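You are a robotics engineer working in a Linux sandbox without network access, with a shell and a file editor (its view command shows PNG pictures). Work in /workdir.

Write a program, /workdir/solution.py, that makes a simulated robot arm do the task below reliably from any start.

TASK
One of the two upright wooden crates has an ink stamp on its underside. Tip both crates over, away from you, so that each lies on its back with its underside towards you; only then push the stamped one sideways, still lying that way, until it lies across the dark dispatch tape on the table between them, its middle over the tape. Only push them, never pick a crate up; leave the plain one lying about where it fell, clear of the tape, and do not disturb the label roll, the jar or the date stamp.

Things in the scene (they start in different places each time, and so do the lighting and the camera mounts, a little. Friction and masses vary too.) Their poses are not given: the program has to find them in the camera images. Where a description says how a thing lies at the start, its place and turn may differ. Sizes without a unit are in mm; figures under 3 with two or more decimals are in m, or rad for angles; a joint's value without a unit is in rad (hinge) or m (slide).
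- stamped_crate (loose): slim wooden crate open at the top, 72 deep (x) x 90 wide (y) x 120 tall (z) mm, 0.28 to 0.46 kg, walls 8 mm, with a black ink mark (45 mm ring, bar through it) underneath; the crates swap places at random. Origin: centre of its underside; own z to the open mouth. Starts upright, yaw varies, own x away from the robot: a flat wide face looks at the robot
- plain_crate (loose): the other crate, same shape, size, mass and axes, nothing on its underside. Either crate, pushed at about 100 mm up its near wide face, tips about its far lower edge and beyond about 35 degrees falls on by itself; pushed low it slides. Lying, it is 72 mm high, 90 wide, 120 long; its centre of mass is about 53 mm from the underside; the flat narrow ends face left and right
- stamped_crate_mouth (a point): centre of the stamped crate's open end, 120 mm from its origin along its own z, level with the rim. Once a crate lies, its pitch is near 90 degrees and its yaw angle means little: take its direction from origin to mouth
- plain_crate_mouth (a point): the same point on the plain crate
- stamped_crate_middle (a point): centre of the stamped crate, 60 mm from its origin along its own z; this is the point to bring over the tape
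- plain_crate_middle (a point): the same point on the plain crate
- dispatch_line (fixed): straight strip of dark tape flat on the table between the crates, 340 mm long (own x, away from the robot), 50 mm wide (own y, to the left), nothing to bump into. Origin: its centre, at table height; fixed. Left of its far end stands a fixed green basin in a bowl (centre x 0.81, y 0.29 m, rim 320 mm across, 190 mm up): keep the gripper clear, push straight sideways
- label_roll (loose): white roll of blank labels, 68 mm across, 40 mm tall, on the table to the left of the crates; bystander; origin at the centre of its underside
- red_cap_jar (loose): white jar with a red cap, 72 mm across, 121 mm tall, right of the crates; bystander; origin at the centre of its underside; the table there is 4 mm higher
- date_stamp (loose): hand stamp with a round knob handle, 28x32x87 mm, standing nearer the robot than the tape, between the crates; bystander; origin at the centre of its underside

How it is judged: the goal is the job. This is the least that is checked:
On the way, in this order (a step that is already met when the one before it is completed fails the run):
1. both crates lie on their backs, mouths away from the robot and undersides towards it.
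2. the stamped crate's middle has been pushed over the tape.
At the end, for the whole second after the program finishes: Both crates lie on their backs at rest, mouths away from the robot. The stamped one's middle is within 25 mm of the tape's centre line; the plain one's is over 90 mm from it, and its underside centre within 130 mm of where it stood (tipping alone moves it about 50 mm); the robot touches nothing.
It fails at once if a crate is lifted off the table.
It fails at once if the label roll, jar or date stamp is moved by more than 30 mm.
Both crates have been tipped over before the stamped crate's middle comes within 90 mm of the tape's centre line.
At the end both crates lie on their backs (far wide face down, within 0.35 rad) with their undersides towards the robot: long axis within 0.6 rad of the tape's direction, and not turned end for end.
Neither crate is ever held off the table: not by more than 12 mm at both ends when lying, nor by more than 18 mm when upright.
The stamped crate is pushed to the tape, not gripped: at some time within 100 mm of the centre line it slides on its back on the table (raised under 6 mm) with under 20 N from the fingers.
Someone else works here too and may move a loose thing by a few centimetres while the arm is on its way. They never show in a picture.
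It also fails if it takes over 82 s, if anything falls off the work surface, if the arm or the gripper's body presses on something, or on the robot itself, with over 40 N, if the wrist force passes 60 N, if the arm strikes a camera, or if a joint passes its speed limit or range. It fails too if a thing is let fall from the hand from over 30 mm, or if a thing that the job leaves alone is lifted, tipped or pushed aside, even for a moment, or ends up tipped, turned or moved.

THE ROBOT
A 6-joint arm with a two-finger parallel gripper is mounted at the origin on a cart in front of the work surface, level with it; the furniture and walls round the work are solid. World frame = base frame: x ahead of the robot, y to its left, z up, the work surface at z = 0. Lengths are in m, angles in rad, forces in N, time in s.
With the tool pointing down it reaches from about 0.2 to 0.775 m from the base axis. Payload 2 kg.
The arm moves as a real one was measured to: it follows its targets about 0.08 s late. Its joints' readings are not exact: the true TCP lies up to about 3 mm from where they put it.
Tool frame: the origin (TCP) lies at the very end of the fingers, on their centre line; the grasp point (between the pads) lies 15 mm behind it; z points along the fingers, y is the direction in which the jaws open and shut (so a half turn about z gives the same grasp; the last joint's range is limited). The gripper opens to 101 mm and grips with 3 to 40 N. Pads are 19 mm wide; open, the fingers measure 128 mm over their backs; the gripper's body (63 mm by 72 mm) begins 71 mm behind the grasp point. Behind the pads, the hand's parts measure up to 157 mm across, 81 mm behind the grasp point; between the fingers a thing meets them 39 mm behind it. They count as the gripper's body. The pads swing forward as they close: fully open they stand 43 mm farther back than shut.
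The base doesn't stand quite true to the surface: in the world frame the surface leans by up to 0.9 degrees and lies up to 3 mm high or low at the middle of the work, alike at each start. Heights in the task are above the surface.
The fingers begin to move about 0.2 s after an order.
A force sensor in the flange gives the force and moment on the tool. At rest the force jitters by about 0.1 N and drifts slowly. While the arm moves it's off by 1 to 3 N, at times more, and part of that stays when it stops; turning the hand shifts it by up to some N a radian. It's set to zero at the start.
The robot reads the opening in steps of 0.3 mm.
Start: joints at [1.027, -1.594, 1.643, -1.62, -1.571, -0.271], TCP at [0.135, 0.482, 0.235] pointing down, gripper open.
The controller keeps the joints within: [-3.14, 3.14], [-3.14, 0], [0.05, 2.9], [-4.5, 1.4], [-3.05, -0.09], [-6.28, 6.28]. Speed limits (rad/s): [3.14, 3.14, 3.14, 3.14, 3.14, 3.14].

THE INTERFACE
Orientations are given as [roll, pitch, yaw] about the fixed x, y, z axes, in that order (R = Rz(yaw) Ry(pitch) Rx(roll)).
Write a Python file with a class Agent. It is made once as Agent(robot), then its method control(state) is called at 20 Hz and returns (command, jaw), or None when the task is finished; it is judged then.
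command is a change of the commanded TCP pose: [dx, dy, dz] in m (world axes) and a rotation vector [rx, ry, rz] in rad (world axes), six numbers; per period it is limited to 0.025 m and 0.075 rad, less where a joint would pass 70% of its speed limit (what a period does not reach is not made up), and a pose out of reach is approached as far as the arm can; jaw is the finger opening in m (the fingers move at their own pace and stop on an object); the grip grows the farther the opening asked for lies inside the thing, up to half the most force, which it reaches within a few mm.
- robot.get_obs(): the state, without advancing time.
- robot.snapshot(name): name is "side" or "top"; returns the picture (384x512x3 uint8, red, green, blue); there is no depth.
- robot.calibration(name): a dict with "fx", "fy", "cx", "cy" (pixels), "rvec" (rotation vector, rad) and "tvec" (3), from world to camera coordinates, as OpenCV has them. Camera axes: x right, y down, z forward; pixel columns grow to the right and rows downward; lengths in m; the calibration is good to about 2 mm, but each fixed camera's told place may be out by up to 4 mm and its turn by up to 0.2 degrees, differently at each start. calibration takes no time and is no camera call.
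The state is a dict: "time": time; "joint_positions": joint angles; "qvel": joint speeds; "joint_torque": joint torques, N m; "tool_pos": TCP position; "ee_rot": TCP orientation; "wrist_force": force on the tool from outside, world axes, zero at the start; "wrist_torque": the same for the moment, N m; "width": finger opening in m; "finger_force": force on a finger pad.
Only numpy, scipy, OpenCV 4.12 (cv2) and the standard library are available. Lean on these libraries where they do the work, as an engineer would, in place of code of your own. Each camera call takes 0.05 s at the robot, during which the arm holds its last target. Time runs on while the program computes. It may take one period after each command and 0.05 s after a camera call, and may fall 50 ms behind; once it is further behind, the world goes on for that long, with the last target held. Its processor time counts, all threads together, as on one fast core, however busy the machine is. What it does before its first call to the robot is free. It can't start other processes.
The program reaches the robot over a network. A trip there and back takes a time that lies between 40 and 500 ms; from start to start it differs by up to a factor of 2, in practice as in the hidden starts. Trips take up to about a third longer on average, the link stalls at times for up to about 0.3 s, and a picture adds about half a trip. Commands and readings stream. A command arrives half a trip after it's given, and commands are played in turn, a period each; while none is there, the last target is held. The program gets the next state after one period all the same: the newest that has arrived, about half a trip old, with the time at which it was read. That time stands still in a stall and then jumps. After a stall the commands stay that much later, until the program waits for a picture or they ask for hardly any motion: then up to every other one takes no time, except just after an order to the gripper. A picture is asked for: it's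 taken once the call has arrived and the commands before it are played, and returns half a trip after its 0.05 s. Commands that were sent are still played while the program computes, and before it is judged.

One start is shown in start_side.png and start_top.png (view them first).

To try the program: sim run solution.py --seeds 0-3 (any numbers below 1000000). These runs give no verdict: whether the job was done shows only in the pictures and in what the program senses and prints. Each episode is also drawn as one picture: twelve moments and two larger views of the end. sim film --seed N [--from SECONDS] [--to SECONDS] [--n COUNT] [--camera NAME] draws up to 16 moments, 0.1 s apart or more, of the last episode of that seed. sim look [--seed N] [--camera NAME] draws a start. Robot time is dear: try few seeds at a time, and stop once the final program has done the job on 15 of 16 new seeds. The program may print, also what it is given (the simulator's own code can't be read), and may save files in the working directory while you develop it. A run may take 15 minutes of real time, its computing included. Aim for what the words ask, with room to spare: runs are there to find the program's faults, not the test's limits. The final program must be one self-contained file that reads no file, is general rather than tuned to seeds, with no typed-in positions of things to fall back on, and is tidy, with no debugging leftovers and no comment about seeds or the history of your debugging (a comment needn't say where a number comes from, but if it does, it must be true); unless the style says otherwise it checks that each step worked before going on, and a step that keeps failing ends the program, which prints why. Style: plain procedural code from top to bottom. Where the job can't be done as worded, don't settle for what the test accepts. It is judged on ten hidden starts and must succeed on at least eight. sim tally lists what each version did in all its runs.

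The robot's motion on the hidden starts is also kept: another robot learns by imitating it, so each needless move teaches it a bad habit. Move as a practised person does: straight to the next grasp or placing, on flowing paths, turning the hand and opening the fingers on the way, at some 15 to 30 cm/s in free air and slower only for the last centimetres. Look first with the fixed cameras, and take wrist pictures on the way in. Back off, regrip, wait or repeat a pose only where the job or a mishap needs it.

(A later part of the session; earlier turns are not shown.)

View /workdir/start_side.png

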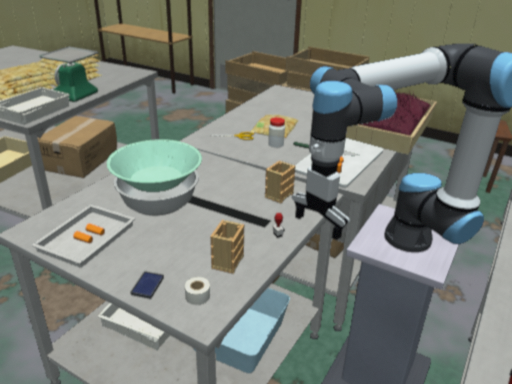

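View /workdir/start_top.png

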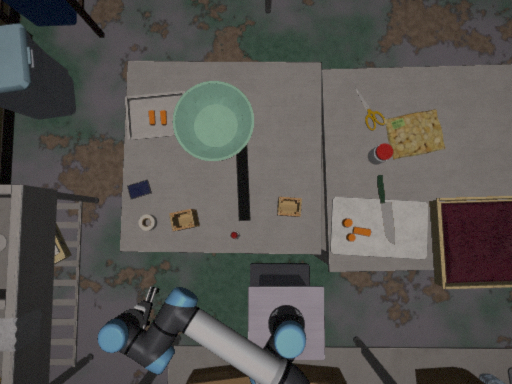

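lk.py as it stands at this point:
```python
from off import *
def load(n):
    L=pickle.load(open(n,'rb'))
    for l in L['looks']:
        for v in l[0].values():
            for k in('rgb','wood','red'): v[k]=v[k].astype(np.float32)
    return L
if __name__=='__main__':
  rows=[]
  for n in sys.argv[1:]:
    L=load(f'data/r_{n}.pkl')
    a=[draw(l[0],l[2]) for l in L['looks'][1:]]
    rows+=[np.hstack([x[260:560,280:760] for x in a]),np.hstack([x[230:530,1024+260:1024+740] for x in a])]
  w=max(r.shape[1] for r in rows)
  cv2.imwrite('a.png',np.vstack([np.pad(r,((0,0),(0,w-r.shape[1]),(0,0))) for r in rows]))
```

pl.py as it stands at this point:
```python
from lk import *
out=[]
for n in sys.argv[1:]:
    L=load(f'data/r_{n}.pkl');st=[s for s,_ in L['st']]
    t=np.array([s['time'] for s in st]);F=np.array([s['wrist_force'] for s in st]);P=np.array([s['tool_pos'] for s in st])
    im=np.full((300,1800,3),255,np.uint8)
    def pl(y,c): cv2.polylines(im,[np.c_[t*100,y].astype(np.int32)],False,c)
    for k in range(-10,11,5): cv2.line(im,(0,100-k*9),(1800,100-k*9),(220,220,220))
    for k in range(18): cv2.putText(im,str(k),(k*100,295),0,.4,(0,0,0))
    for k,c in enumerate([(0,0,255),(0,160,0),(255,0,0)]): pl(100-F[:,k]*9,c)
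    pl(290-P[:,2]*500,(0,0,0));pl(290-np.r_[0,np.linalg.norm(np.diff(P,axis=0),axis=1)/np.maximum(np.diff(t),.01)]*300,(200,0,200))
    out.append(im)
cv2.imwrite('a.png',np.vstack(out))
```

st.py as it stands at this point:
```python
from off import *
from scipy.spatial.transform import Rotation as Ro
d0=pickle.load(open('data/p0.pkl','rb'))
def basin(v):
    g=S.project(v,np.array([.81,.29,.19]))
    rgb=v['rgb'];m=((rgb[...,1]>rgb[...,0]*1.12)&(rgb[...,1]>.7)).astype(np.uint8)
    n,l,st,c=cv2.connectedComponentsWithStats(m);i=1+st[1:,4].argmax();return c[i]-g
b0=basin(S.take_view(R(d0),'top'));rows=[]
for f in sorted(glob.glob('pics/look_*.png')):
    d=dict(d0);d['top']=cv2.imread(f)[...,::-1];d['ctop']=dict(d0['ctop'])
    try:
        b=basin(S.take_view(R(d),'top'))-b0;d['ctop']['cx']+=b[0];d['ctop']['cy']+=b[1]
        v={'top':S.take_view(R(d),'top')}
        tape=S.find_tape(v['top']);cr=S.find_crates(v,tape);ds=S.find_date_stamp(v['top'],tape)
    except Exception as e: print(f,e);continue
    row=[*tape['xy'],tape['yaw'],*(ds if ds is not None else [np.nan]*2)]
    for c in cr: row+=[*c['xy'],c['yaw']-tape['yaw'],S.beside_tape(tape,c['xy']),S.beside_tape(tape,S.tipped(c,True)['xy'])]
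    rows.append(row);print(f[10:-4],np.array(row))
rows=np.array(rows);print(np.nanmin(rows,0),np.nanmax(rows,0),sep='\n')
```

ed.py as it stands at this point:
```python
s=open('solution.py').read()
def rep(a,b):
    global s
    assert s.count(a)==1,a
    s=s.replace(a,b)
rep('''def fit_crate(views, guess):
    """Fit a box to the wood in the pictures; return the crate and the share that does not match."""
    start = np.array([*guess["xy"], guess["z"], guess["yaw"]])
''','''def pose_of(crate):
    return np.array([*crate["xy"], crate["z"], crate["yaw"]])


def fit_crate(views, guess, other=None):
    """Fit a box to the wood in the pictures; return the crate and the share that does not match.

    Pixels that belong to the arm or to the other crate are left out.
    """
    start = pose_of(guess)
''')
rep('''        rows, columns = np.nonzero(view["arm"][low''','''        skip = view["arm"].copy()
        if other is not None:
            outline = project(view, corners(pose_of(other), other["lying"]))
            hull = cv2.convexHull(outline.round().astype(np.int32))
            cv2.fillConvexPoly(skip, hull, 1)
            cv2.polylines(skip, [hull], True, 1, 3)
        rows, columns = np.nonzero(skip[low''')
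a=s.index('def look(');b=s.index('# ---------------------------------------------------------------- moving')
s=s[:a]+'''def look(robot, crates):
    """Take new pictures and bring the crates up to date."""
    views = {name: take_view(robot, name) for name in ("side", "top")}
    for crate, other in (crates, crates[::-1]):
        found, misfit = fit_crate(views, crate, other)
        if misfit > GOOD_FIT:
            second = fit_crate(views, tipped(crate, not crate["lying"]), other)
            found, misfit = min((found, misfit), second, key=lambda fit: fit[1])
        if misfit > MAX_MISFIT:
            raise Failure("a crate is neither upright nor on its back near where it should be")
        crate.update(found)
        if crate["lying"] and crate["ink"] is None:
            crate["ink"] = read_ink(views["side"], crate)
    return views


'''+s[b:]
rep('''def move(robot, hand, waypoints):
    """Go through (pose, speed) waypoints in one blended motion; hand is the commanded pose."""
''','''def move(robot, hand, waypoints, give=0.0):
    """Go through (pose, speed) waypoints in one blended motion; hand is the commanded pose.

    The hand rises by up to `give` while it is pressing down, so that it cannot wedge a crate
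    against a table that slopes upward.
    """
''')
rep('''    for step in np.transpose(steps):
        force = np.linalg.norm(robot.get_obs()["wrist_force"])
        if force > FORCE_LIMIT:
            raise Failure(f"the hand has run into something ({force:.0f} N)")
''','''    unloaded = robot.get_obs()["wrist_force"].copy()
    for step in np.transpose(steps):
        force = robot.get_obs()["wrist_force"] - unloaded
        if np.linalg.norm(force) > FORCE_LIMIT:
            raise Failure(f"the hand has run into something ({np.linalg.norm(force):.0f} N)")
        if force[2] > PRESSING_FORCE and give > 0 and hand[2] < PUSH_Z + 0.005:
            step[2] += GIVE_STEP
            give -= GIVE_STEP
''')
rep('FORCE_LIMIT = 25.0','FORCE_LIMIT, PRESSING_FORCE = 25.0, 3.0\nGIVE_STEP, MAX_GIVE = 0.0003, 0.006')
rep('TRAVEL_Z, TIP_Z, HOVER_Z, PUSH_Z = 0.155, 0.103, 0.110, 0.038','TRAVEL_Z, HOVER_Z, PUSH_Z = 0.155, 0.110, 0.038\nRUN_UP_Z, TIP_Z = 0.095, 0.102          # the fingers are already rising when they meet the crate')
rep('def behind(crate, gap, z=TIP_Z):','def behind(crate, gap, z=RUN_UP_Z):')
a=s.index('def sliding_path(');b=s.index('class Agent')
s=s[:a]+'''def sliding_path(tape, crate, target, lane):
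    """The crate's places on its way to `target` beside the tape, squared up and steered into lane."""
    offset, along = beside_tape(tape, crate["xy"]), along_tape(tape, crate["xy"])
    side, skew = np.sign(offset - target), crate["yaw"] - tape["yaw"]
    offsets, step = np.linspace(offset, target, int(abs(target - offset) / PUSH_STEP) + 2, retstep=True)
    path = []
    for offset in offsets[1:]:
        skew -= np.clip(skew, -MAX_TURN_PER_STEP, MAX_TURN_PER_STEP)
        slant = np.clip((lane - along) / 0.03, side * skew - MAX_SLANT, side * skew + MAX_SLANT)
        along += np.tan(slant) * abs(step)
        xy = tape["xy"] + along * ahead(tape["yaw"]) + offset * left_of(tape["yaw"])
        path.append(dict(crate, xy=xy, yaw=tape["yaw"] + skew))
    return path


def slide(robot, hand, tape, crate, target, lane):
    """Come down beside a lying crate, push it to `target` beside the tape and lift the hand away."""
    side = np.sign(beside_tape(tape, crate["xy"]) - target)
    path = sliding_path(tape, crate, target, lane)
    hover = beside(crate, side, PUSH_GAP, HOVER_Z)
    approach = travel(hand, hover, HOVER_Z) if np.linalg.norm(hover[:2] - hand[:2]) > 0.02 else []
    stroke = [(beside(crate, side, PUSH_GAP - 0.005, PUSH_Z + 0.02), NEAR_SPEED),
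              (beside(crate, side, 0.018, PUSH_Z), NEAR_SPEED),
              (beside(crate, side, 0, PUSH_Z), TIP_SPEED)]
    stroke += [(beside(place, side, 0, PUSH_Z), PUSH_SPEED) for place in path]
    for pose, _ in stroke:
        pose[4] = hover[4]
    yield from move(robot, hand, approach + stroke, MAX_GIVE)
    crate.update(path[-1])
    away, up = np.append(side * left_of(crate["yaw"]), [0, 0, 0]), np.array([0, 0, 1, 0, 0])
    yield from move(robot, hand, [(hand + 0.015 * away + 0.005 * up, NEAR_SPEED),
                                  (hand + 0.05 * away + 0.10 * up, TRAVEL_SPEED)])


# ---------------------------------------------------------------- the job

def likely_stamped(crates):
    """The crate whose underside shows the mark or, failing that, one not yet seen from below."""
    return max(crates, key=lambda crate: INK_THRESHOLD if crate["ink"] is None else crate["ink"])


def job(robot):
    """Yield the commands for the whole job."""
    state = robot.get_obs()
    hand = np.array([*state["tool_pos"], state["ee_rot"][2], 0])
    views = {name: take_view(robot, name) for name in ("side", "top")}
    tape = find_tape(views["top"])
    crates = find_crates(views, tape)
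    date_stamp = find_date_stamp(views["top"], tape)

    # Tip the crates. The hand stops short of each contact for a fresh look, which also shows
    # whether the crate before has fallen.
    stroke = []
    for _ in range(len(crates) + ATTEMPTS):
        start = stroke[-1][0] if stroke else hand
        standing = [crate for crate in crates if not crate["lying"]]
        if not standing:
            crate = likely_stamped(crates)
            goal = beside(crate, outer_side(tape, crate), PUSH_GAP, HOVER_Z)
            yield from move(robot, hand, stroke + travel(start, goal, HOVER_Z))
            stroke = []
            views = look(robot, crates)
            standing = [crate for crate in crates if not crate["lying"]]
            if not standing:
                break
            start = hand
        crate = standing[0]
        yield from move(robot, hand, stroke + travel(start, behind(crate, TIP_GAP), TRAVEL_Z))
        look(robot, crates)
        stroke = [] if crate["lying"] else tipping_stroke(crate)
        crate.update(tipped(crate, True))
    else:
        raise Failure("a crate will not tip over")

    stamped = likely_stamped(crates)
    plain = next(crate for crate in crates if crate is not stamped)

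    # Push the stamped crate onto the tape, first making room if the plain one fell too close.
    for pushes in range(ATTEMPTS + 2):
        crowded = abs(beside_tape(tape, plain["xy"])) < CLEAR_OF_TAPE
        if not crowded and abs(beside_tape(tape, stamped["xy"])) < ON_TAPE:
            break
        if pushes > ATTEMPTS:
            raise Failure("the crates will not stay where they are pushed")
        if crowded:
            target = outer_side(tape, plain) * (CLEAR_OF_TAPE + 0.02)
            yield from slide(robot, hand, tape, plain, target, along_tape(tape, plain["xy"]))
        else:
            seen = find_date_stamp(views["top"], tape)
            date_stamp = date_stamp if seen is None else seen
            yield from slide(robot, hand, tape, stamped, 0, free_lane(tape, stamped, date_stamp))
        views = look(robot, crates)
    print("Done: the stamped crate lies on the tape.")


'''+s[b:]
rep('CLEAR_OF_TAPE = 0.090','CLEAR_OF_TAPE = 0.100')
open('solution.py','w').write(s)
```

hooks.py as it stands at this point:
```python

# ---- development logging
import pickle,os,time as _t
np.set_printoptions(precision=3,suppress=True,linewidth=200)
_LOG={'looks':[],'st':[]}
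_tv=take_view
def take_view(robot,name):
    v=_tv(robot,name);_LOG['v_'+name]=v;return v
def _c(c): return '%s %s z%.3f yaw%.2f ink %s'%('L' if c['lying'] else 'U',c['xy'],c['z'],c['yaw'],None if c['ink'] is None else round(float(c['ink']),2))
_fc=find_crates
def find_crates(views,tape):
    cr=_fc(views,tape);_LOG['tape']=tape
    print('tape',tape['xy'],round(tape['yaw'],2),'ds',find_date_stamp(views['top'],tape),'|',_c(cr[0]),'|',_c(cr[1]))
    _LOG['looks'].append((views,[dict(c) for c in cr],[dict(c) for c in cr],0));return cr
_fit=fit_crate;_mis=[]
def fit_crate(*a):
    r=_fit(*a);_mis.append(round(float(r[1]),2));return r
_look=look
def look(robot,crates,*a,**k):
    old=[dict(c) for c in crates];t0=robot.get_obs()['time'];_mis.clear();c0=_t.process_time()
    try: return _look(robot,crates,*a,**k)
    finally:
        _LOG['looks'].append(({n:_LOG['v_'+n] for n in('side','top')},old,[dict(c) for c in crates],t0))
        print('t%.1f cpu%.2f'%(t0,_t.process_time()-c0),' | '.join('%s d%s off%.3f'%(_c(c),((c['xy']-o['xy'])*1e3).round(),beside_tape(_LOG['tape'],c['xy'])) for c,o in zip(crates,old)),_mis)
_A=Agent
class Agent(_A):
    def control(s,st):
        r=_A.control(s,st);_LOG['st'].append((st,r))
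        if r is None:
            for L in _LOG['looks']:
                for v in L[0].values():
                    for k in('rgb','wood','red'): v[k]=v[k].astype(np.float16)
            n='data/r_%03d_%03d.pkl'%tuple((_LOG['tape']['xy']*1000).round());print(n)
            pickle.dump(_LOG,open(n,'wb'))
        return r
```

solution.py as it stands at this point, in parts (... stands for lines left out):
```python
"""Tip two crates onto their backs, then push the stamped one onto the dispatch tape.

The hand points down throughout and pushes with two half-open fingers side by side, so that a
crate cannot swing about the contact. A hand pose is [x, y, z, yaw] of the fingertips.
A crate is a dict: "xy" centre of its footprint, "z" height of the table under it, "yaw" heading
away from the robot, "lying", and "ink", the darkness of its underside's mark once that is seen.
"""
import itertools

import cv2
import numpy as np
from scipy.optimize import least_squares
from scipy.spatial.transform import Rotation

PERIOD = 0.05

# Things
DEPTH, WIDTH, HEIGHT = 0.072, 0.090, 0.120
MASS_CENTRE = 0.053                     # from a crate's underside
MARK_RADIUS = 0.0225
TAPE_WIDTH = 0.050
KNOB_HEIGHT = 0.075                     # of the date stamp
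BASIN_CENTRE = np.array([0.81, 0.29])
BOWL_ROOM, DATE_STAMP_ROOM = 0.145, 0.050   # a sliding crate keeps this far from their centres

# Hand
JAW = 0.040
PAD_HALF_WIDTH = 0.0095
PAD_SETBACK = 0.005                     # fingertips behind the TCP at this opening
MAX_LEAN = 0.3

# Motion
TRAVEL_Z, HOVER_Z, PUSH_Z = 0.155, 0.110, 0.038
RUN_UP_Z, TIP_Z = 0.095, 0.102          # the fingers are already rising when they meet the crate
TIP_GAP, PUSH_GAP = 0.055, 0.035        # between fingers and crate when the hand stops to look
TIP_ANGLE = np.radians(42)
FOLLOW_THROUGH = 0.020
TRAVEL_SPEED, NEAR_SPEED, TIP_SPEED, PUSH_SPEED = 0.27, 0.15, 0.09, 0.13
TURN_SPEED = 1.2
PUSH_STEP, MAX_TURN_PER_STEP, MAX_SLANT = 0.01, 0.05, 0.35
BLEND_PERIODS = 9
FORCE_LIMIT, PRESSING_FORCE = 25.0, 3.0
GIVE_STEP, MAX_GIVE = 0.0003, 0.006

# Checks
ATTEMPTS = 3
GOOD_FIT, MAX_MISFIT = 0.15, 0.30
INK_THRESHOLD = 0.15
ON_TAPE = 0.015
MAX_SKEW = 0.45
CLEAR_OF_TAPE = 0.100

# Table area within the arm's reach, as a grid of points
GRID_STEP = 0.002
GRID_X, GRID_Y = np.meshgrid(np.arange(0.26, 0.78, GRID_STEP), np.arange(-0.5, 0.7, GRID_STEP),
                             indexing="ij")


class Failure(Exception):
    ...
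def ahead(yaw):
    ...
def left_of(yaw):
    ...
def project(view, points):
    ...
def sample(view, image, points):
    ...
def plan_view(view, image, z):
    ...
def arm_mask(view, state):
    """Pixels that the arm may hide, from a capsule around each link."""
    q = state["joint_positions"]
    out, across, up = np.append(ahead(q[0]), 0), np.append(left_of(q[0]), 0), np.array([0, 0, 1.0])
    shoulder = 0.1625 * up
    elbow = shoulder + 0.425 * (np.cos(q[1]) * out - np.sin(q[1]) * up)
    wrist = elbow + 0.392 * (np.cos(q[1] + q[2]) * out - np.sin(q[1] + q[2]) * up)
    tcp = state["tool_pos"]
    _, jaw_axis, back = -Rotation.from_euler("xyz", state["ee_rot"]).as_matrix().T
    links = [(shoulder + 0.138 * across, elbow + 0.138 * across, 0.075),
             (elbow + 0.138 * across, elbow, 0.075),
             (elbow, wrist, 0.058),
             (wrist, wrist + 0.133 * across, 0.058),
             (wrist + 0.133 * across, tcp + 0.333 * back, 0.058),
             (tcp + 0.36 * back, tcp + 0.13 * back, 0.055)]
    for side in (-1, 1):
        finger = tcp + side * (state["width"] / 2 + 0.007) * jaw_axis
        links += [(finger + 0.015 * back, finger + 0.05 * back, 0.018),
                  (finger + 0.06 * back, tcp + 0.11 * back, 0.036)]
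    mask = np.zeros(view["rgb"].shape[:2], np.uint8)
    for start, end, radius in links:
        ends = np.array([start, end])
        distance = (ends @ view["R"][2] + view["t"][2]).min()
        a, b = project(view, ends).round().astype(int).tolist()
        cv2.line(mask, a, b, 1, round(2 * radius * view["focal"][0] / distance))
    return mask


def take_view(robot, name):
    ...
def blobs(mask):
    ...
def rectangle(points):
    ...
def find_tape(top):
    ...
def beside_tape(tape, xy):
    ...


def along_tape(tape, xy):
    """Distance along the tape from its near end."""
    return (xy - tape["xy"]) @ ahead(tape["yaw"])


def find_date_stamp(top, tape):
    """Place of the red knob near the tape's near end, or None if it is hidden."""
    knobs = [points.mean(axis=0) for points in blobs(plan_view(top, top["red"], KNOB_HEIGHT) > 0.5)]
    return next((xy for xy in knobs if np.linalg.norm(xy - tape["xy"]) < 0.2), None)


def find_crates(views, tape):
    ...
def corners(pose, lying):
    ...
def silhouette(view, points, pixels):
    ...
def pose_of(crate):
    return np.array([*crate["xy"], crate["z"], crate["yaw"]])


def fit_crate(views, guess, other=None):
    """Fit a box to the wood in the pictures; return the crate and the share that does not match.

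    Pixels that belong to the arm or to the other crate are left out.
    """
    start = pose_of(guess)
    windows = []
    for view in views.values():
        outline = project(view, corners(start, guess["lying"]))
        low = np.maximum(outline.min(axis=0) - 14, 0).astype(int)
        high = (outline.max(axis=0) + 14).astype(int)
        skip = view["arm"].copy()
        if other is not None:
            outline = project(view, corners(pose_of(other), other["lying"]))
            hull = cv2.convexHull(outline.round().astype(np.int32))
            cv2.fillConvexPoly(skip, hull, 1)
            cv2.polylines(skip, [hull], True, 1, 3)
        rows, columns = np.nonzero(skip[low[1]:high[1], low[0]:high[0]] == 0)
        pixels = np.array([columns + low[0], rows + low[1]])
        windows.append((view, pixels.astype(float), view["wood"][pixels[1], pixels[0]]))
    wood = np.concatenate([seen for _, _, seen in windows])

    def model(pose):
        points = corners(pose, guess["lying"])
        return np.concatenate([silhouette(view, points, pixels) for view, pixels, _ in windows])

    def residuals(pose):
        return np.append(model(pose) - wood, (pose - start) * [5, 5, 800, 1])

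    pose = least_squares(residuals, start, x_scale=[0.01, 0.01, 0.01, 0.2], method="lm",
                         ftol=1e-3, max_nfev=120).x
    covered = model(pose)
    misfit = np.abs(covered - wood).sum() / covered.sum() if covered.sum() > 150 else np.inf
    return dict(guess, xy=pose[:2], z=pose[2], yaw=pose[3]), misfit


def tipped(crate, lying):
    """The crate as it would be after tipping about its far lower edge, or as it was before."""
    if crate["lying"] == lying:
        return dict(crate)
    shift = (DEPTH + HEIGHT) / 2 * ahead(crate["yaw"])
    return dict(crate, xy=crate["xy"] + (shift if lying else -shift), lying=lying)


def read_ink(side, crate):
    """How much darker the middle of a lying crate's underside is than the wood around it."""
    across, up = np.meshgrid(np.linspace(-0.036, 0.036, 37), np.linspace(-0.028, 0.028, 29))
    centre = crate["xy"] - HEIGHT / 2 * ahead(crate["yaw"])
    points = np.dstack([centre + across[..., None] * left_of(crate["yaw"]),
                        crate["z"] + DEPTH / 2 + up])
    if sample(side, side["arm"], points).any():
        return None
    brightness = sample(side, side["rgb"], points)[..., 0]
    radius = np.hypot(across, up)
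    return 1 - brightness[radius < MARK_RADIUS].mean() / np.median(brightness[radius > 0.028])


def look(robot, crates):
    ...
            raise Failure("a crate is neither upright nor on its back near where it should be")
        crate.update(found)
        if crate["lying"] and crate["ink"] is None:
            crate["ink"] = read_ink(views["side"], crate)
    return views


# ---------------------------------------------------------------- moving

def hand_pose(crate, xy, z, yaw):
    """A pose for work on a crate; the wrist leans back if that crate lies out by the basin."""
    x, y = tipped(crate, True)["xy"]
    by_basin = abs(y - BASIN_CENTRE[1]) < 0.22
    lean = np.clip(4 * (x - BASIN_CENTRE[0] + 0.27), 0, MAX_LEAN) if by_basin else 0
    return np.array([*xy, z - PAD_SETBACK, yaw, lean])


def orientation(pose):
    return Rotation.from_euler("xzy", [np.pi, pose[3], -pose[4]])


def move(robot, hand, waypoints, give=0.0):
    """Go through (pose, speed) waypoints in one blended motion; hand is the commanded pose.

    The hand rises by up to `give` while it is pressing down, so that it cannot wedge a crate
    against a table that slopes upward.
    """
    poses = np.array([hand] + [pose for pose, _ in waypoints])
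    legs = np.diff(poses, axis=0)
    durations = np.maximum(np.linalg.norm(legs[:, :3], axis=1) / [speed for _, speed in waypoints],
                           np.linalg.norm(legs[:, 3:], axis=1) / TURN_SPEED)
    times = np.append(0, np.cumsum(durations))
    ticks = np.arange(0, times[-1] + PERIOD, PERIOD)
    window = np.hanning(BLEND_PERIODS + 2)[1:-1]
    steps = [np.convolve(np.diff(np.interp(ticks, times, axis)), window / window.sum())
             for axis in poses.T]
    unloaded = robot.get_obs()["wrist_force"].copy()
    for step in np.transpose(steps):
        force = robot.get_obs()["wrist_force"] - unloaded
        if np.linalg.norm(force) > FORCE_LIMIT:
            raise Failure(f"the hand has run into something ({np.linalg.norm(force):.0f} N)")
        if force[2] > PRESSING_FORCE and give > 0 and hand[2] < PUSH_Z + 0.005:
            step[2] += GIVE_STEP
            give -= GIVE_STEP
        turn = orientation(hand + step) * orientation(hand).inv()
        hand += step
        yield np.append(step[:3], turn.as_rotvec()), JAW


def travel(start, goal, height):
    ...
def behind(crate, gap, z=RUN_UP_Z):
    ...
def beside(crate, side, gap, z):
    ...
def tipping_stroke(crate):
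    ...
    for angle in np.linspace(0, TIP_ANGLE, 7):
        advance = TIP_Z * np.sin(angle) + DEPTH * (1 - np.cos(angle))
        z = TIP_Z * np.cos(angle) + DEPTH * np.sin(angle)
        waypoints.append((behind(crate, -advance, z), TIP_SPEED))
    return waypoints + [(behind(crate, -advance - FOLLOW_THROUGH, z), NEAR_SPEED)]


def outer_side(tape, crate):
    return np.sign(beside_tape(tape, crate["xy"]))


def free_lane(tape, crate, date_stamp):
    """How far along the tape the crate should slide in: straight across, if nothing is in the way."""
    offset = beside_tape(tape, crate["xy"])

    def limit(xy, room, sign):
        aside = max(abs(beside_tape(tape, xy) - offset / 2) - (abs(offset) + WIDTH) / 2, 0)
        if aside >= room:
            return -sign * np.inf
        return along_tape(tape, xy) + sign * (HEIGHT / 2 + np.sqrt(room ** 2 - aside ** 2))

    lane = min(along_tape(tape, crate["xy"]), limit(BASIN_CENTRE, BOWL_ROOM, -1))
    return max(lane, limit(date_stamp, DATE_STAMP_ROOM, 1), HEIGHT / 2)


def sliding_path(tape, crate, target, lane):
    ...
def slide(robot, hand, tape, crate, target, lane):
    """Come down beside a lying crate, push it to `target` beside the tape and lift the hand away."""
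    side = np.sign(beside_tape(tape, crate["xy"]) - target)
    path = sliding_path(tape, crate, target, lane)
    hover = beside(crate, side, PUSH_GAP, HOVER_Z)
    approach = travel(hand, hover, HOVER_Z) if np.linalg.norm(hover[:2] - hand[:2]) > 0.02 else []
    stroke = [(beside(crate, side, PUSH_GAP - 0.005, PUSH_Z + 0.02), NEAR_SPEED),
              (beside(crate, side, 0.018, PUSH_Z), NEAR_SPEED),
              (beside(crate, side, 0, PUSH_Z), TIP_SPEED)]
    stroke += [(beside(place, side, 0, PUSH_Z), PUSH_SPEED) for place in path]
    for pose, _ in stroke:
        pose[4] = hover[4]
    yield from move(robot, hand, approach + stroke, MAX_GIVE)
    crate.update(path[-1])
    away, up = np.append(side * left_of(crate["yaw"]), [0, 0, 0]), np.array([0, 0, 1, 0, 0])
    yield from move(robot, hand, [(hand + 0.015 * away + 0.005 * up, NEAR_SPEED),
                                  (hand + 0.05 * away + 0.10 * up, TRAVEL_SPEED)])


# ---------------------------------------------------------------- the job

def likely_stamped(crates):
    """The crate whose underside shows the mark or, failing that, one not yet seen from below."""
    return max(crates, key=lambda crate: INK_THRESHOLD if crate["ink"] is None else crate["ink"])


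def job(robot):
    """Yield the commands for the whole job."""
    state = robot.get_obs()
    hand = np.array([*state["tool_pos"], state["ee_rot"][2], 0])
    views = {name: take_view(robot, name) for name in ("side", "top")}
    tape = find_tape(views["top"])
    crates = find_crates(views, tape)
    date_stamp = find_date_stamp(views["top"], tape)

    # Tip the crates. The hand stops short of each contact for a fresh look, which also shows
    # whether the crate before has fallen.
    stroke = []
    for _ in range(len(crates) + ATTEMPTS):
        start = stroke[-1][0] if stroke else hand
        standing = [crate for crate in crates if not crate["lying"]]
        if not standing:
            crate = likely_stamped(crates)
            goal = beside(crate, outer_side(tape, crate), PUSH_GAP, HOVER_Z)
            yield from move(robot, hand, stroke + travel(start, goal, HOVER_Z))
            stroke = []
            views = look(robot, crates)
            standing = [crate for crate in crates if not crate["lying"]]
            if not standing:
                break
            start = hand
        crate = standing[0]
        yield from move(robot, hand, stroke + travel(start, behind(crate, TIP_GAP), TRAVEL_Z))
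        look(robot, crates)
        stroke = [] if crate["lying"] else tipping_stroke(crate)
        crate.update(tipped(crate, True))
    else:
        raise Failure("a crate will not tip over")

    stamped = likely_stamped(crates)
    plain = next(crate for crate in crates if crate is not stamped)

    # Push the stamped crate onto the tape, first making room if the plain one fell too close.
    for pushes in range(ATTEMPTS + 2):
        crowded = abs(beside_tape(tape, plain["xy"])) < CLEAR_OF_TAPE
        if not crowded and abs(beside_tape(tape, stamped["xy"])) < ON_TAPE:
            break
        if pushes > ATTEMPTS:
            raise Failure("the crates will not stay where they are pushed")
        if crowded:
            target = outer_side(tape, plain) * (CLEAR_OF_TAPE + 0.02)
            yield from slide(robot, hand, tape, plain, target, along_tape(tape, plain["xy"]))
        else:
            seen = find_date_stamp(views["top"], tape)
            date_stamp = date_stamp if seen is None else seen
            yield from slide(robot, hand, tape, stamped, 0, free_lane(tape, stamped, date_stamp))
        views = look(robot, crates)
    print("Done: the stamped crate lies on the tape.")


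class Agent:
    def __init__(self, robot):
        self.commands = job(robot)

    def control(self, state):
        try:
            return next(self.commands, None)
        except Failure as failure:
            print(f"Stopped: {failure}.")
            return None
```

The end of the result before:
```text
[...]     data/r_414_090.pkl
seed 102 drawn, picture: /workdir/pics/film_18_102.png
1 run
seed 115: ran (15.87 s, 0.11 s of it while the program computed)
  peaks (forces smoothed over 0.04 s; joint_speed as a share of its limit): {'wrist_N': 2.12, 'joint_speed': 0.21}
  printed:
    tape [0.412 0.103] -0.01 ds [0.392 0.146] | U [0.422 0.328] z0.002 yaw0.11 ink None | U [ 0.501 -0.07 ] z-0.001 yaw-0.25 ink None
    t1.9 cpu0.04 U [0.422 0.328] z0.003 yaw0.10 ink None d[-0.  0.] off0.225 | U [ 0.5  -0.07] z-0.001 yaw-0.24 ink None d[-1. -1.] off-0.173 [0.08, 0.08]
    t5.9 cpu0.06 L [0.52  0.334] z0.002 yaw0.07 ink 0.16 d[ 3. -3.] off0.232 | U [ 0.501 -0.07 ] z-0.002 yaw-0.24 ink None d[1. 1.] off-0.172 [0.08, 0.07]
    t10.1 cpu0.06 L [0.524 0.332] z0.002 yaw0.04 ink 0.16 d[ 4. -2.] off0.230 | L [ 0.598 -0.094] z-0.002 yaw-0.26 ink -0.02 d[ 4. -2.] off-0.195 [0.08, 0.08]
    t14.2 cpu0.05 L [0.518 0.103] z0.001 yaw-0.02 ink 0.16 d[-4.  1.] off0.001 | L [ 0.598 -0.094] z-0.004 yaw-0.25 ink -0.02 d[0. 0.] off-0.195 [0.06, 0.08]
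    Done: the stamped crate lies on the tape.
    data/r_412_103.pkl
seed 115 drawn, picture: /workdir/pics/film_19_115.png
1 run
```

```bash
cd /workdir; cat > ink.py <<'E'
from lk import *
rows=[]
for n in sorted(glob.glob('data/r_*.pkl')):
    L=load(n);row=[]
    for k,i in ((2,0),(3,0),(3,1)):
        v=L['looks'][k][0]['side'];c=L['looks'][k][2][i]
        ac,up=np.meshgrid(np.linspace(.06,-.06,121),np.linspace(.05,-.05,101))
        ce=c['xy']-.06*S.ahead(c['yaw'])
        P=np.dstack([ce+ac[...,None]*S.left_of(c['yaw']),c['z']+.036+up])
        im=np.clip(S.sample(v,v['rgb'],P)[...,::-1]*220,0,255).astype(np.uint8).copy()
        cv2.rectangle(im,(15,14),(105,86),(255,0,0))
        cam=-v['R'].T@v['t'];d=cam-np.r_[ce,.036];f=-(d[:2]@S.ahead(c['yaw']))/np.linalg.norm(d)
        r=S.read_ink(v,c)
        cv2.putText(im,'f%.2f i%s'%(f,'-' if r is None else '%.2f'%r),(2,98),0,.42,(0,0,255))
        row.append(im)
    rows.append(np.vstack(row))
while len(rows)%8: rows.append(rows[0]*0)
cv2.imwrite('a.png',cv2.resize(np.vstack([np.hstack(rows[i:i+8]) for i in range(0,len(rows),8)]),None,fx=1.8,fy=1.8))
E
python3 ink.py; cp a.png b.png; python3 pl.py 424_156 404_130 414_199 432_167
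```

View /workdir/b.png

View /workdir/a.png

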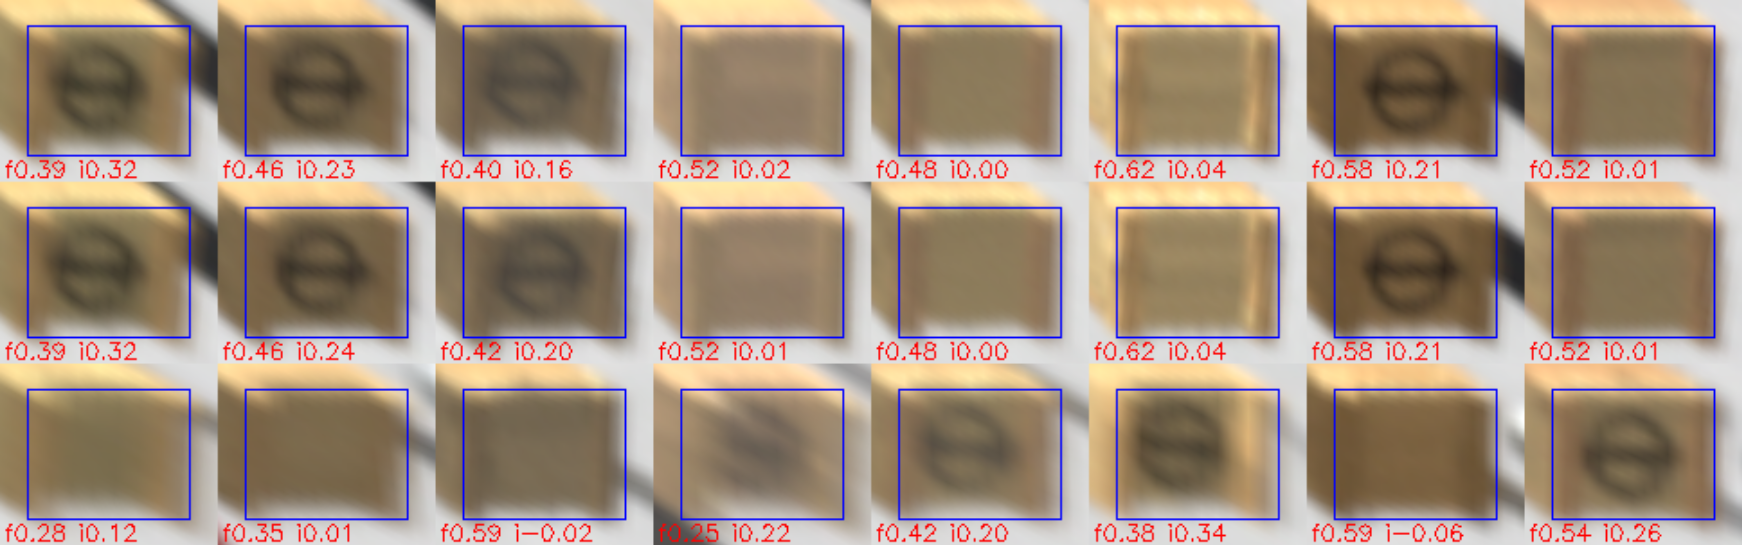

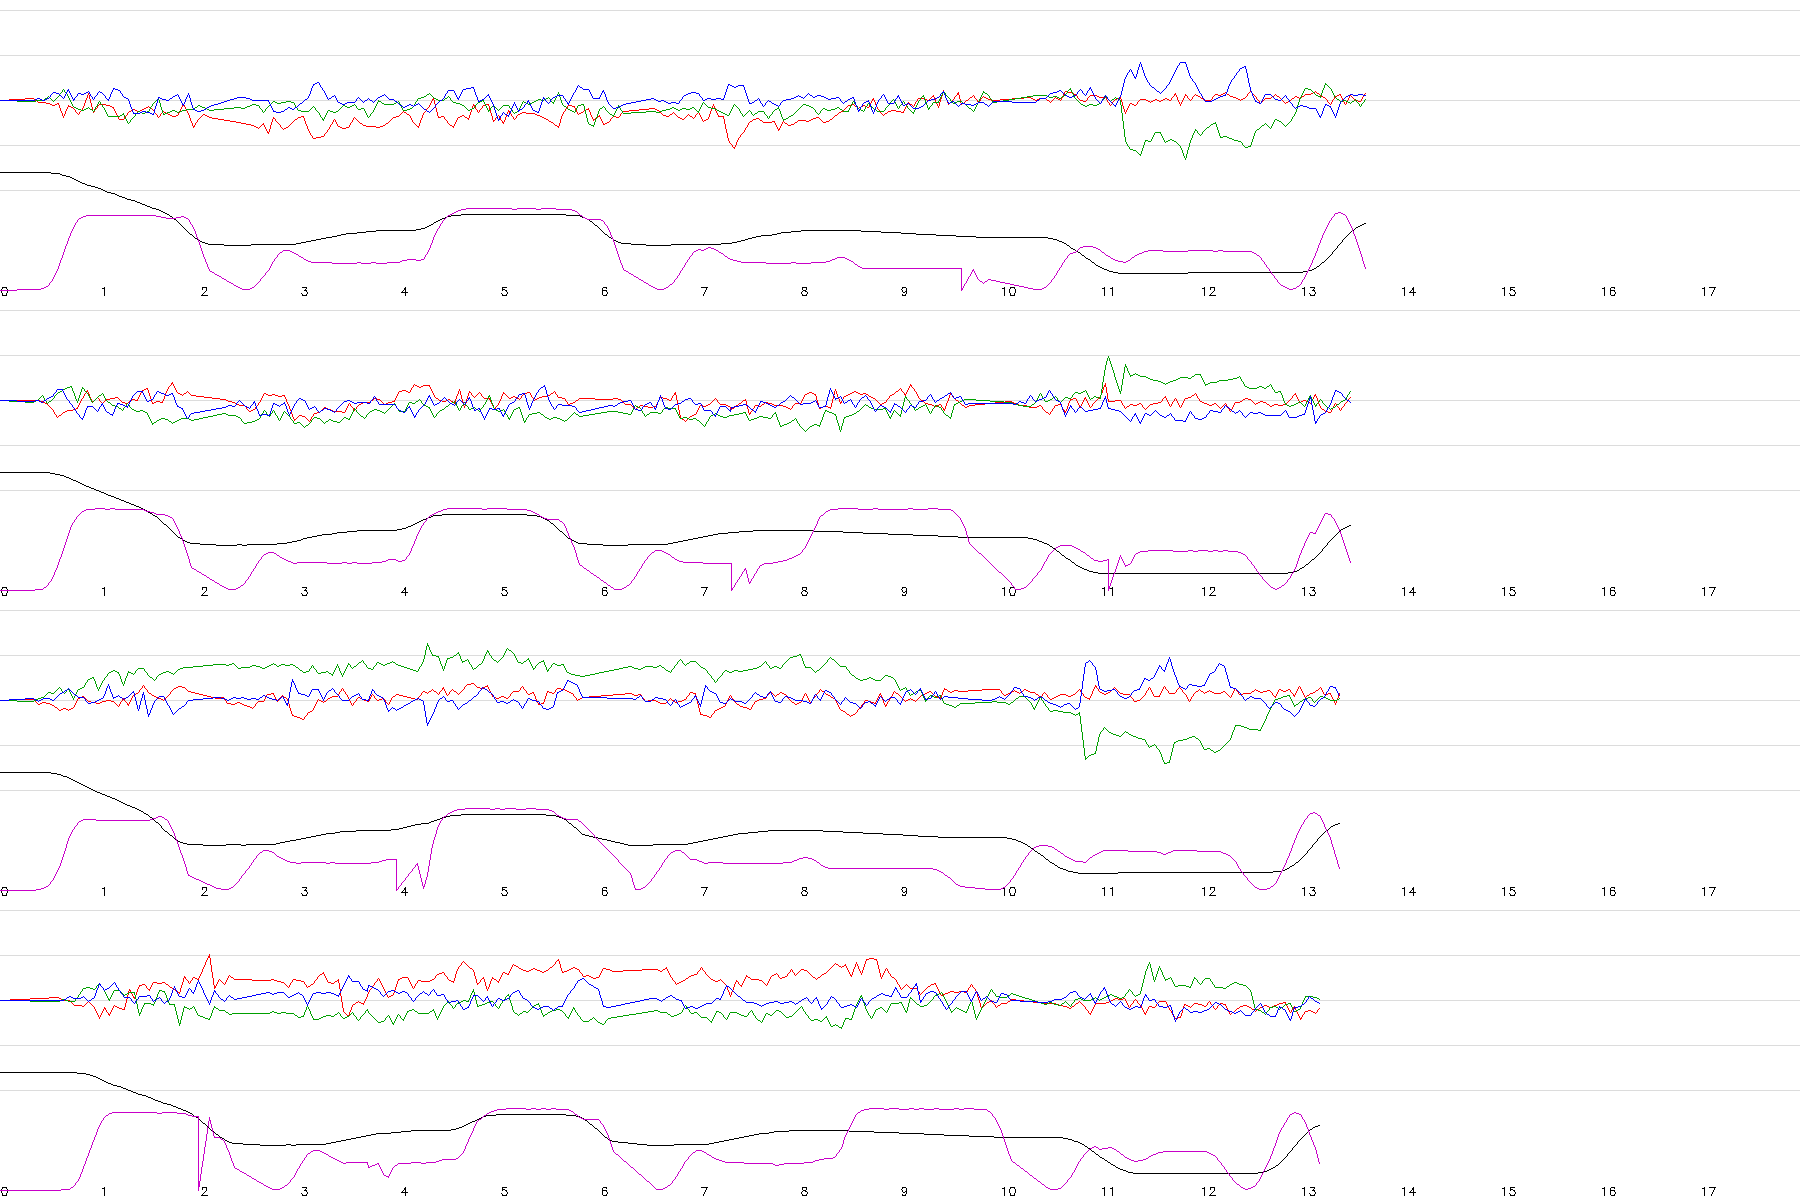

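```bash
cd /workdir; cat > ink2.py <<'E'
from lk import *
rng=np.random.default_rng(0)
res={0:[],1:[]}
for n in sorted(glob.glob('data/r_*.pkl')):
    L=load(n);st=int(np.argmax([c['ink'] for c in L['looks'][-1][2]]))
    for k,i in ((2,0),(3,0),(3,1)):
      for rep in range(15):
        v=L['looks'][k][0]['side'];c=dict(L['looks'][k][2][i])
        if rep: c['xy']=c['xy']+rng.normal(0,.001,2)
        ac,up=np.meshgrid(np.linspace(.04,-.04,41),np.linspace(.026,-.026,27))
        ce=c['xy']-.06*S.ahead(c['yaw'])
        P=np.dstack([ce+ac[...,None]*S.left_of(c['yaw']),c['z']+.036+up])
        b=S.sample(v,v['rgb'],P)[...,0];r=np.hypot(ac,up);pc=np.percentile
        res[int(i==st)].append([i,S.read_ink(v,c),1-pc(b[r<.0225],20)/pc(b[r>.03],20),1-pc(b[r<.0225],20)/pc(b[r>.03],30),1-pc(b[r<.0225],10)/pc(b[r>.03],15),1-pc(b[r<.0225],20)/np.median(b[ac>.029])])
for i in (0,1):
  for k in res:
    a=np.array(res[k]);a=a[a[:,0]==i][:,1:];print('LR'[i],k,a.min(0),a.max(0))
E
python3 ink2.py
```

```text
L 0 [-0.002 -0.035 -0.025 -0.039 -0.036] [0.042 0.029 0.043 0.03  0.097]
L 1 [0.137 0.075 0.161 0.093 0.109] [0.33  0.388 0.404 0.43  0.406]
R 0 [-0.074 -0.11  -0.101 -0.111 -0.093] [0.121 0.123 0.132 0.121 0.152]
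R 1 [0.191 0.037 0.14  0.099 0.05 ] [0.349 0.335 0.381 0.365 0.372]
```

```bash
cd /workdir; cat > ed.py <<'E'
s=open('solution.py').read()
def rep(a,b):
    global s
    assert s.count(a)==1,a
    s=s.replace(a,b)
def between(a,b,new):
    global s
    i=s.index(a);j=s.index(b,i);s=s[:i]+new+s[j:]
between('"""Tip two','import itertools','''"""Tip two crates onto their backs, then push the stamped one onto the dispatch tape.

The hand pushes with two half-open fingers side by side, so that a crate cannot swing about the
contact. A hand pose is [x, y, z, yaw, lean]; with lean 0 the fingers point straight down, with
more the wrist is drawn back towards the robot.
A crate is a dict: "xy" centre of its footprint, "z" height of the table under it, "yaw" heading
away from the robot, "lying", and "ink", the evidence for a mark underneath once that is seen.
"""
''')
between('# Things','# Table area','''# Things
DEPTH, WIDTH, HEIGHT = 0.072, 0.090, 0.120
MASS_CENTRE = 0.053                         # from a crate's underside
MARK_RADIUS = 0.0225
TAPE_WIDTH = 0.050
KNOB_HEIGHT = 0.075                         # of the date stamp
BASIN_CENTRE = np.array([0.81, 0.29])
BOWL_ROOM, DATE_STAMP_ROOM = 0.145, 0.050   # a sliding crate keeps this far from their centres

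# Hand
JAW = 0.040
PAD_HALF_WIDTH = 0.0095
PAD_SETBACK = 0.005                         # fingertips behind the TCP at this opening
MAX_LEAN = 0.3

# Motion
TRAVEL_Z, HOVER_Z, PUSH_Z = 0.155, 0.110, 0.038
RUN_UP_Z, TIP_Z = 0.095, 0.102              # the fingers are already rising as they meet the crate
TIP_GAP, PUSH_GAP = 0.055, 0.035            # between fingers and crate when the hand stops to look
TIP_ANGLE, FOLLOW_THROUGH = np.radians(42), 0.020
TRAVEL_SPEED, NEAR_SPEED, TOUCH_SPEED, PUSH_SPEED, TURN_SPEED = 0.27, 0.15, 0.09, 0.13, 1.2
BLEND_PERIODS = 9
PUSH_STEP, MAX_TURN_PER_STEP, MAX_SLANT = 0.01, 0.05, 0.35
PRESSING_FORCE, GIVE_STEP, MAX_GIVE = 3.0, 0.0003, 0.006

# Checks
ATTEMPTS = 3
FORCE_LIMIT = 25.0
MIN_PIXELS, GOOD_FIT, MAX_MISFIT = 250, 0.15, 0.30
INK_DARKNESS, MIN_INK_LEAD = 0.10, 0.002
ON_TAPE, MAX_SKEW = 0.015, 0.5
TOO_CLOSE, WELL_CLEAR = 0.096, 0.115        # of a crate's middle from the tape's centre line

''')
rep('covered.sum() > 150','covered.sum() > MIN_PIXELS')
rep('''    Pixels that belong to the arm or to the other crate are left out.
''','''    Pixels of the arm and of the other crate are left out; a hidden crate's misfit is infinite.
''')
between('def read_ink','    across, up =','''def read_ink(side, crate):
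    """Evidence for (above 0) or against a mark on a lying crate's underside; None if it is hidden.

    It is how dark the middle is against the wood around it, and counts less in a glancing view.
    """
''')
rep('''    return 1 - brightness[radius < MARK_RADIUS].mean() / np.median(brightness[radius > 0.028])
''','''    darkness = 1 - brightness[radius < MARK_RADIUS].mean() / np.median(brightness[radius > 0.028])
    sight = points.mean(axis=(0, 1)) + side["R"].T @ side["t"]
    facing = max(sight[:2] @ ahead(crate["yaw"]), 0) / np.linalg.norm(sight)
    return (darkness - INK_DARKNESS) * facing ** 2
''')
between('def look(','# ---------------------------------------------------------------- moving','''def survey(robot):
    """Find the tape, the crates and the date stamp."""
    views = {name: take_view(robot, name) for name in ("side", "top")}
    tape = find_tape(views["top"])
    date_stamp = find_date_stamp(views["top"], tape)
    if date_stamp is None:
        raise Failure("the date stamp is not in the top picture")
    return {"tape": tape, "crates": find_crates(views, tape), "date_stamp": date_stamp}


def look(robot, scene, needed):
    """Bring the scene up to date; all but the needed crate may be hidden by the arm."""
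    views = {name: take_view(robot, name) for name in ("side", "top")}
    date_stamp = find_date_stamp(views["top"], scene["tape"])
    if date_stamp is not None:
        scene["date_stamp"] = date_stamp
    for crate, other in itertools.permutations(scene["crates"]):
        found, misfit = fit_crate(views, crate, other)
        if np.isinf(misfit) and crate is not needed:
            continue
        if misfit > GOOD_FIT:
            second = fit_crate(views, tipped(crate, not crate["lying"]), other)
            found, misfit = min((found, misfit), second, key=lambda fit: fit[1])
        if misfit > MAX_MISFIT:
            raise Failure("a crate is not seen upright or on its back near where it should be")
        crate.update(found)
        if crate["lying"] and crate["ink"] is None:
            crate["ink"] = read_ink(views["side"], crate)


def likely_stamped(crates):
    """The crate whose underside shows the mark or, failing that, one not yet seen from below."""
    return max(crates, key=lambda crate: crate["ink"] or 0)


''')
s=s.replace('TIP_SPEED','TOUCH_SPEED')
rep('''def move(robot, hand, waypoints, give=0.0):
    """Go through (pose, speed) waypoints in one blended motion; hand is the commanded pose.

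    The hand rises by up to `give` while it is pressing down, so that it cannot wedge a crate
    against a table that slopes upward.
''','''def move(robot, hand, waypoints):
    """Go through (pose, speed) waypoints in one blended motion; hand is the commanded pose.

    At pushing height the hand rises a little while it is pressing down, so that it cannot wedge
    a crate against a table that slopes upward.
''')
rep('''        if force[2] > PRESSING_FORCE and give > 0 and hand[2] < PUSH_Z + 0.005:
            step[2] += GIVE_STEP
            give -= GIVE_STEP
''','''        if force[2] > PRESSING_FORCE and hand[2] + PAD_SETBACK < PUSH_Z + MAX_GIVE:
            step[2] += GIVE_STEP
''')
rep('approach + stroke, MAX_GIVE)','approach + stroke)')
rep('''def outer_side(tape, crate):
    return np.sign(beside_tape(tape, crate["xy"]))


def free_lane(tape, crate, date_stamp):
    """How far along the tape the crate should slide in: straight across, if nothing is in the way."""
''','''def turn_clear_of_tape(robot, hand, scene, crate):
    """If there is room, turn an upright crate with a low push so that it falls away from the tape."""
    tape = scene["tape"]
    face = crate["xy"] - DEPTH / 2 * ahead(crate["yaw"])
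    skew = np.clip((WELL_CLEAR - abs(beside_tape(tape, face))) / (DEPTH + HEIGHT / 2), -0.3, 0.3)
    yaw = tape["yaw"] + outer_side(tape, crate) * skew
    push = 0.005 + 0.08 * abs(yaw - crate["yaw"])
    turned = dict(crate, xy=face + (push + DEPTH / 2) * ahead(yaw), yaw=yaw)
    stroke = [(behind(turned, push + 0.03, PUSH_Z), NEAR_SPEED),
              (behind(turned, 0, PUSH_Z), TOUCH_SPEED)]
    for pose, _ in stroke:
        pose[4] = MAX_LEAN                  # keeps the gripper's body off the rim
    if (min(np.linalg.norm(pose[:2] - scene["date_stamp"]) for pose, _ in stroke) < DATE_STAMP_ROOM + JAW
            or np.linalg.norm(tipped(turned, True)["xy"] - BASIN_CENTRE) < BOWL_ROOM + HEIGHT / 2):
        return
    yield from move(robot, hand, stroke)
    yield from move(robot, hand, [(behind(turned, TIP_GAP), NEAR_SPEED)])
    crate.update(turned)
    look(robot, scene, crate)


def free_lane(scene, crate):
    """How far along the tape the crate should slide in: straight across, if nothing is in the way."""
    tape = scene["tape"]
''')
rep('limit(date_stamp, DATE','limit(scene["date_stamp"], DATE')
rep('''def find_date_stamp(''','''def outer_side(tape, crate):
    return np.sign(beside_tape(tape, crate["xy"]))


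def clearance(tape, crate):
    """How far from the tape's centre line a crate's middle lies, or will lie once it is tipped."""
    return abs(beside_tape(tape, tipped(crate, True)["xy"]))


def find_date_stamp(''')
between('# ---------------------------------------------------------------- the job','class Agent','''# ---------------------------------------------------------------- the job

def tip_crates(robot, hand, scene):
    """Tip both crates and end with the hand above the outer side of the stamped one.

    The hand stops short of each contact for a fresh look, which also shows whether the crate
    before has fallen; each stroke runs on into the travel that follows it.
    """
    tape, crates = scene["tape"], scene["crates"]
    for _ in range(ATTEMPTS):
        stroke, end = [], hand
        for crate in [crate for crate in crates if not crate["lying"]]:
            yield from move(robot, hand, stroke + travel(end, behind(crate, TIP_GAP), TRAVEL_Z))
            look(robot, scene, crate)
            if not crate["lying"] and clearance(tape, crate) < TOO_CLOSE:
                yield from turn_clear_of_tape(robot, hand, scene, crate)
            stroke = [] if crate["lying"] else tipping_stroke(crate)
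            end = stroke[-1][0] if stroke else hand
            crate.update(tipped(crate, True))
        crate = likely_stamped(crates)
        hover = beside(crate, outer_side(tape, crate), PUSH_GAP, HOVER_Z)
        yield from move(robot, hand, stroke + travel(end, hover, HOVER_Z))
        look(robot, scene, crate)
        if all(crate["lying"] for crate in crates):
            return
    raise Failure("a crate will not tip over")


def push_to(robot, hand, scene, crate, target):
    """Push a lying crate until its middle is seen `target` to the left of the tape's centre line."""
    tape = scene["tape"]
    for _ in range(ATTEMPTS):
        yield from slide(robot, hand, tape, crate, target, free_lane(scene, crate))
        look(robot, scene, crate)
        if not crate["lying"]:
            raise Failure("a crate no longer lies on its back")
        if abs(beside_tape(tape, crate["xy"]) - target) < ON_TAPE:
            return
    raise Failure("a crate will not stay where it is pushed")


def job(robot):
    """Yield the commands for the whole job."""
    state = robot.get_obs()
    hand = np.array([*state["tool_pos"], state["ee_rot"][2], 0])
    scene = survey(robot)
    tape, crates = scene["tape"], scene["crates"]

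    yield from tip_crates(robot, hand, scene)

    stamped = likely_stamped(crates)
    plain = next(crate for crate in crates if crate is not stamped)
    if (stamped["ink"] or 0) - (plain["ink"] or 0) < MIN_INK_LEAD:
        raise Failure("the pictures do not show which crate is stamped")

    if clearance(tape, plain) < TOO_CLOSE:
        yield from push_to(robot, hand, scene, plain, outer_side(tape, plain) * WELL_CLEAR)
    yield from push_to(robot, hand, scene, stamped, 0)

    if not plain["lying"] or clearance(tape, plain) < WIDTH:
        raise Failure("the plain crate does not lie clear of the tape")
    if any(abs(crate["yaw"] - tape["yaw"]) > MAX_SKEW for crate in crates):
        raise Failure("a crate lies askew")
    print("Done: the stamped crate lies on the tape, the plain one clear of it.")


''')
open('solution.py','w').write(s)
h=open('hooks.py').read()
h=h.replace("def look(robot,crates,*a,**k):\n","def look(robot,scene,*a,**k):\n    crates=scene['crates']\n").replace("_look(robot,crates,","_look(robot,scene,").replace("round(float(c['ink']),2)","round(float(c['ink']),4)")
open('hooks.py','w').write(h)
E
python3 ed.py; cat solution.py hooks.py > dbg.py; python3 -m pyflakes solution.py; python3 st.py | tail -5 ; python3 st.py | grep -c look; sim run dbg.py --seeds 102
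```

```text
  0.524 -0.013  0.196 -0.15  -0.131]
[ 0.392  0.069 -0.158  0.33   0.071  0.397  0.278 -0.301  0.123  0.121
  0.401 -0.102 -0.263 -0.287 -0.275]
[ 0.432  0.232  0.115  0.424  0.195  0.537  0.444  0.405  0.347  0.362
  0.535  0.01   0.345 -0.084 -0.076]
1
seed 102: ran (17.45 s)
  peaks (forces smoothed over 0.04 s; joint_speed as a share of its limit): {'wrist_N': 4.66, 'joint_speed': 0.41}; upsets: ['stamped_crate was moved 26 mm at 4.8 s']
  printed:
    tape [0.414 0.09 ] 0.07 ds [0.385 0.169] | U [0.454 0.291] z0.004 yaw-0.09 ink None | U [0.464 0.006] z0.002 yaw0.23 ink None
    t2.0 cpu0.13 U [0.453 0.292] z0.005 yaw-0.08 ink None d[-0.  1.] off0.199 | U [0.465 0.008] z0.002 yaw0.12 ink None d[1. 2.] off-0.085 [0.08, 0.11]
    t5.7 cpu0.13 L [0.552 0.284] z0.006 yaw-0.12 ink -0.0244 d[ 3. -1.] off0.184 | U [0.438 0.015] z0.002 yaw0.21 ink None d[-27.   7.] off-0.077 [0.09, 0.08]
    t8.7 cpu0.13 L [0.552 0.284] z0.007 yaw-0.12 ink -0.0244 d[-0.  0.] off0.184 | U [ 0.477 -0.001] z0.003 yaw0.00 ink None d[3. 5.] off-0.095 [0.09, 0.08]
    t12.4 cpu0.11 L [0.552 0.284] z0.007 yaw-0.12 ink -0.0244 d[-0.  0.] off0.184 | L [ 0.577 -0.007] z0.004 yaw-0.05 ink 0.02 d[ 4. -7.] off-0.108 [0.09, 0.09]
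    t15.7 cpu0.12 L [0.552 0.284] z0.008 yaw-0.12 ink -0.0244 d[-0. -0.] off0.184 | L [0.569 0.103] z0.004 yaw0.08 ink 0.02 d[-1.  2.] off0.003 [0.09, 0.08]
    Done: the stamped crate lies on the tape, the plain one clear of it.
    data/r_414_090.pkl
seed 102 drawn, picture: /workdir/pics/film_20_102.png
1 run
```

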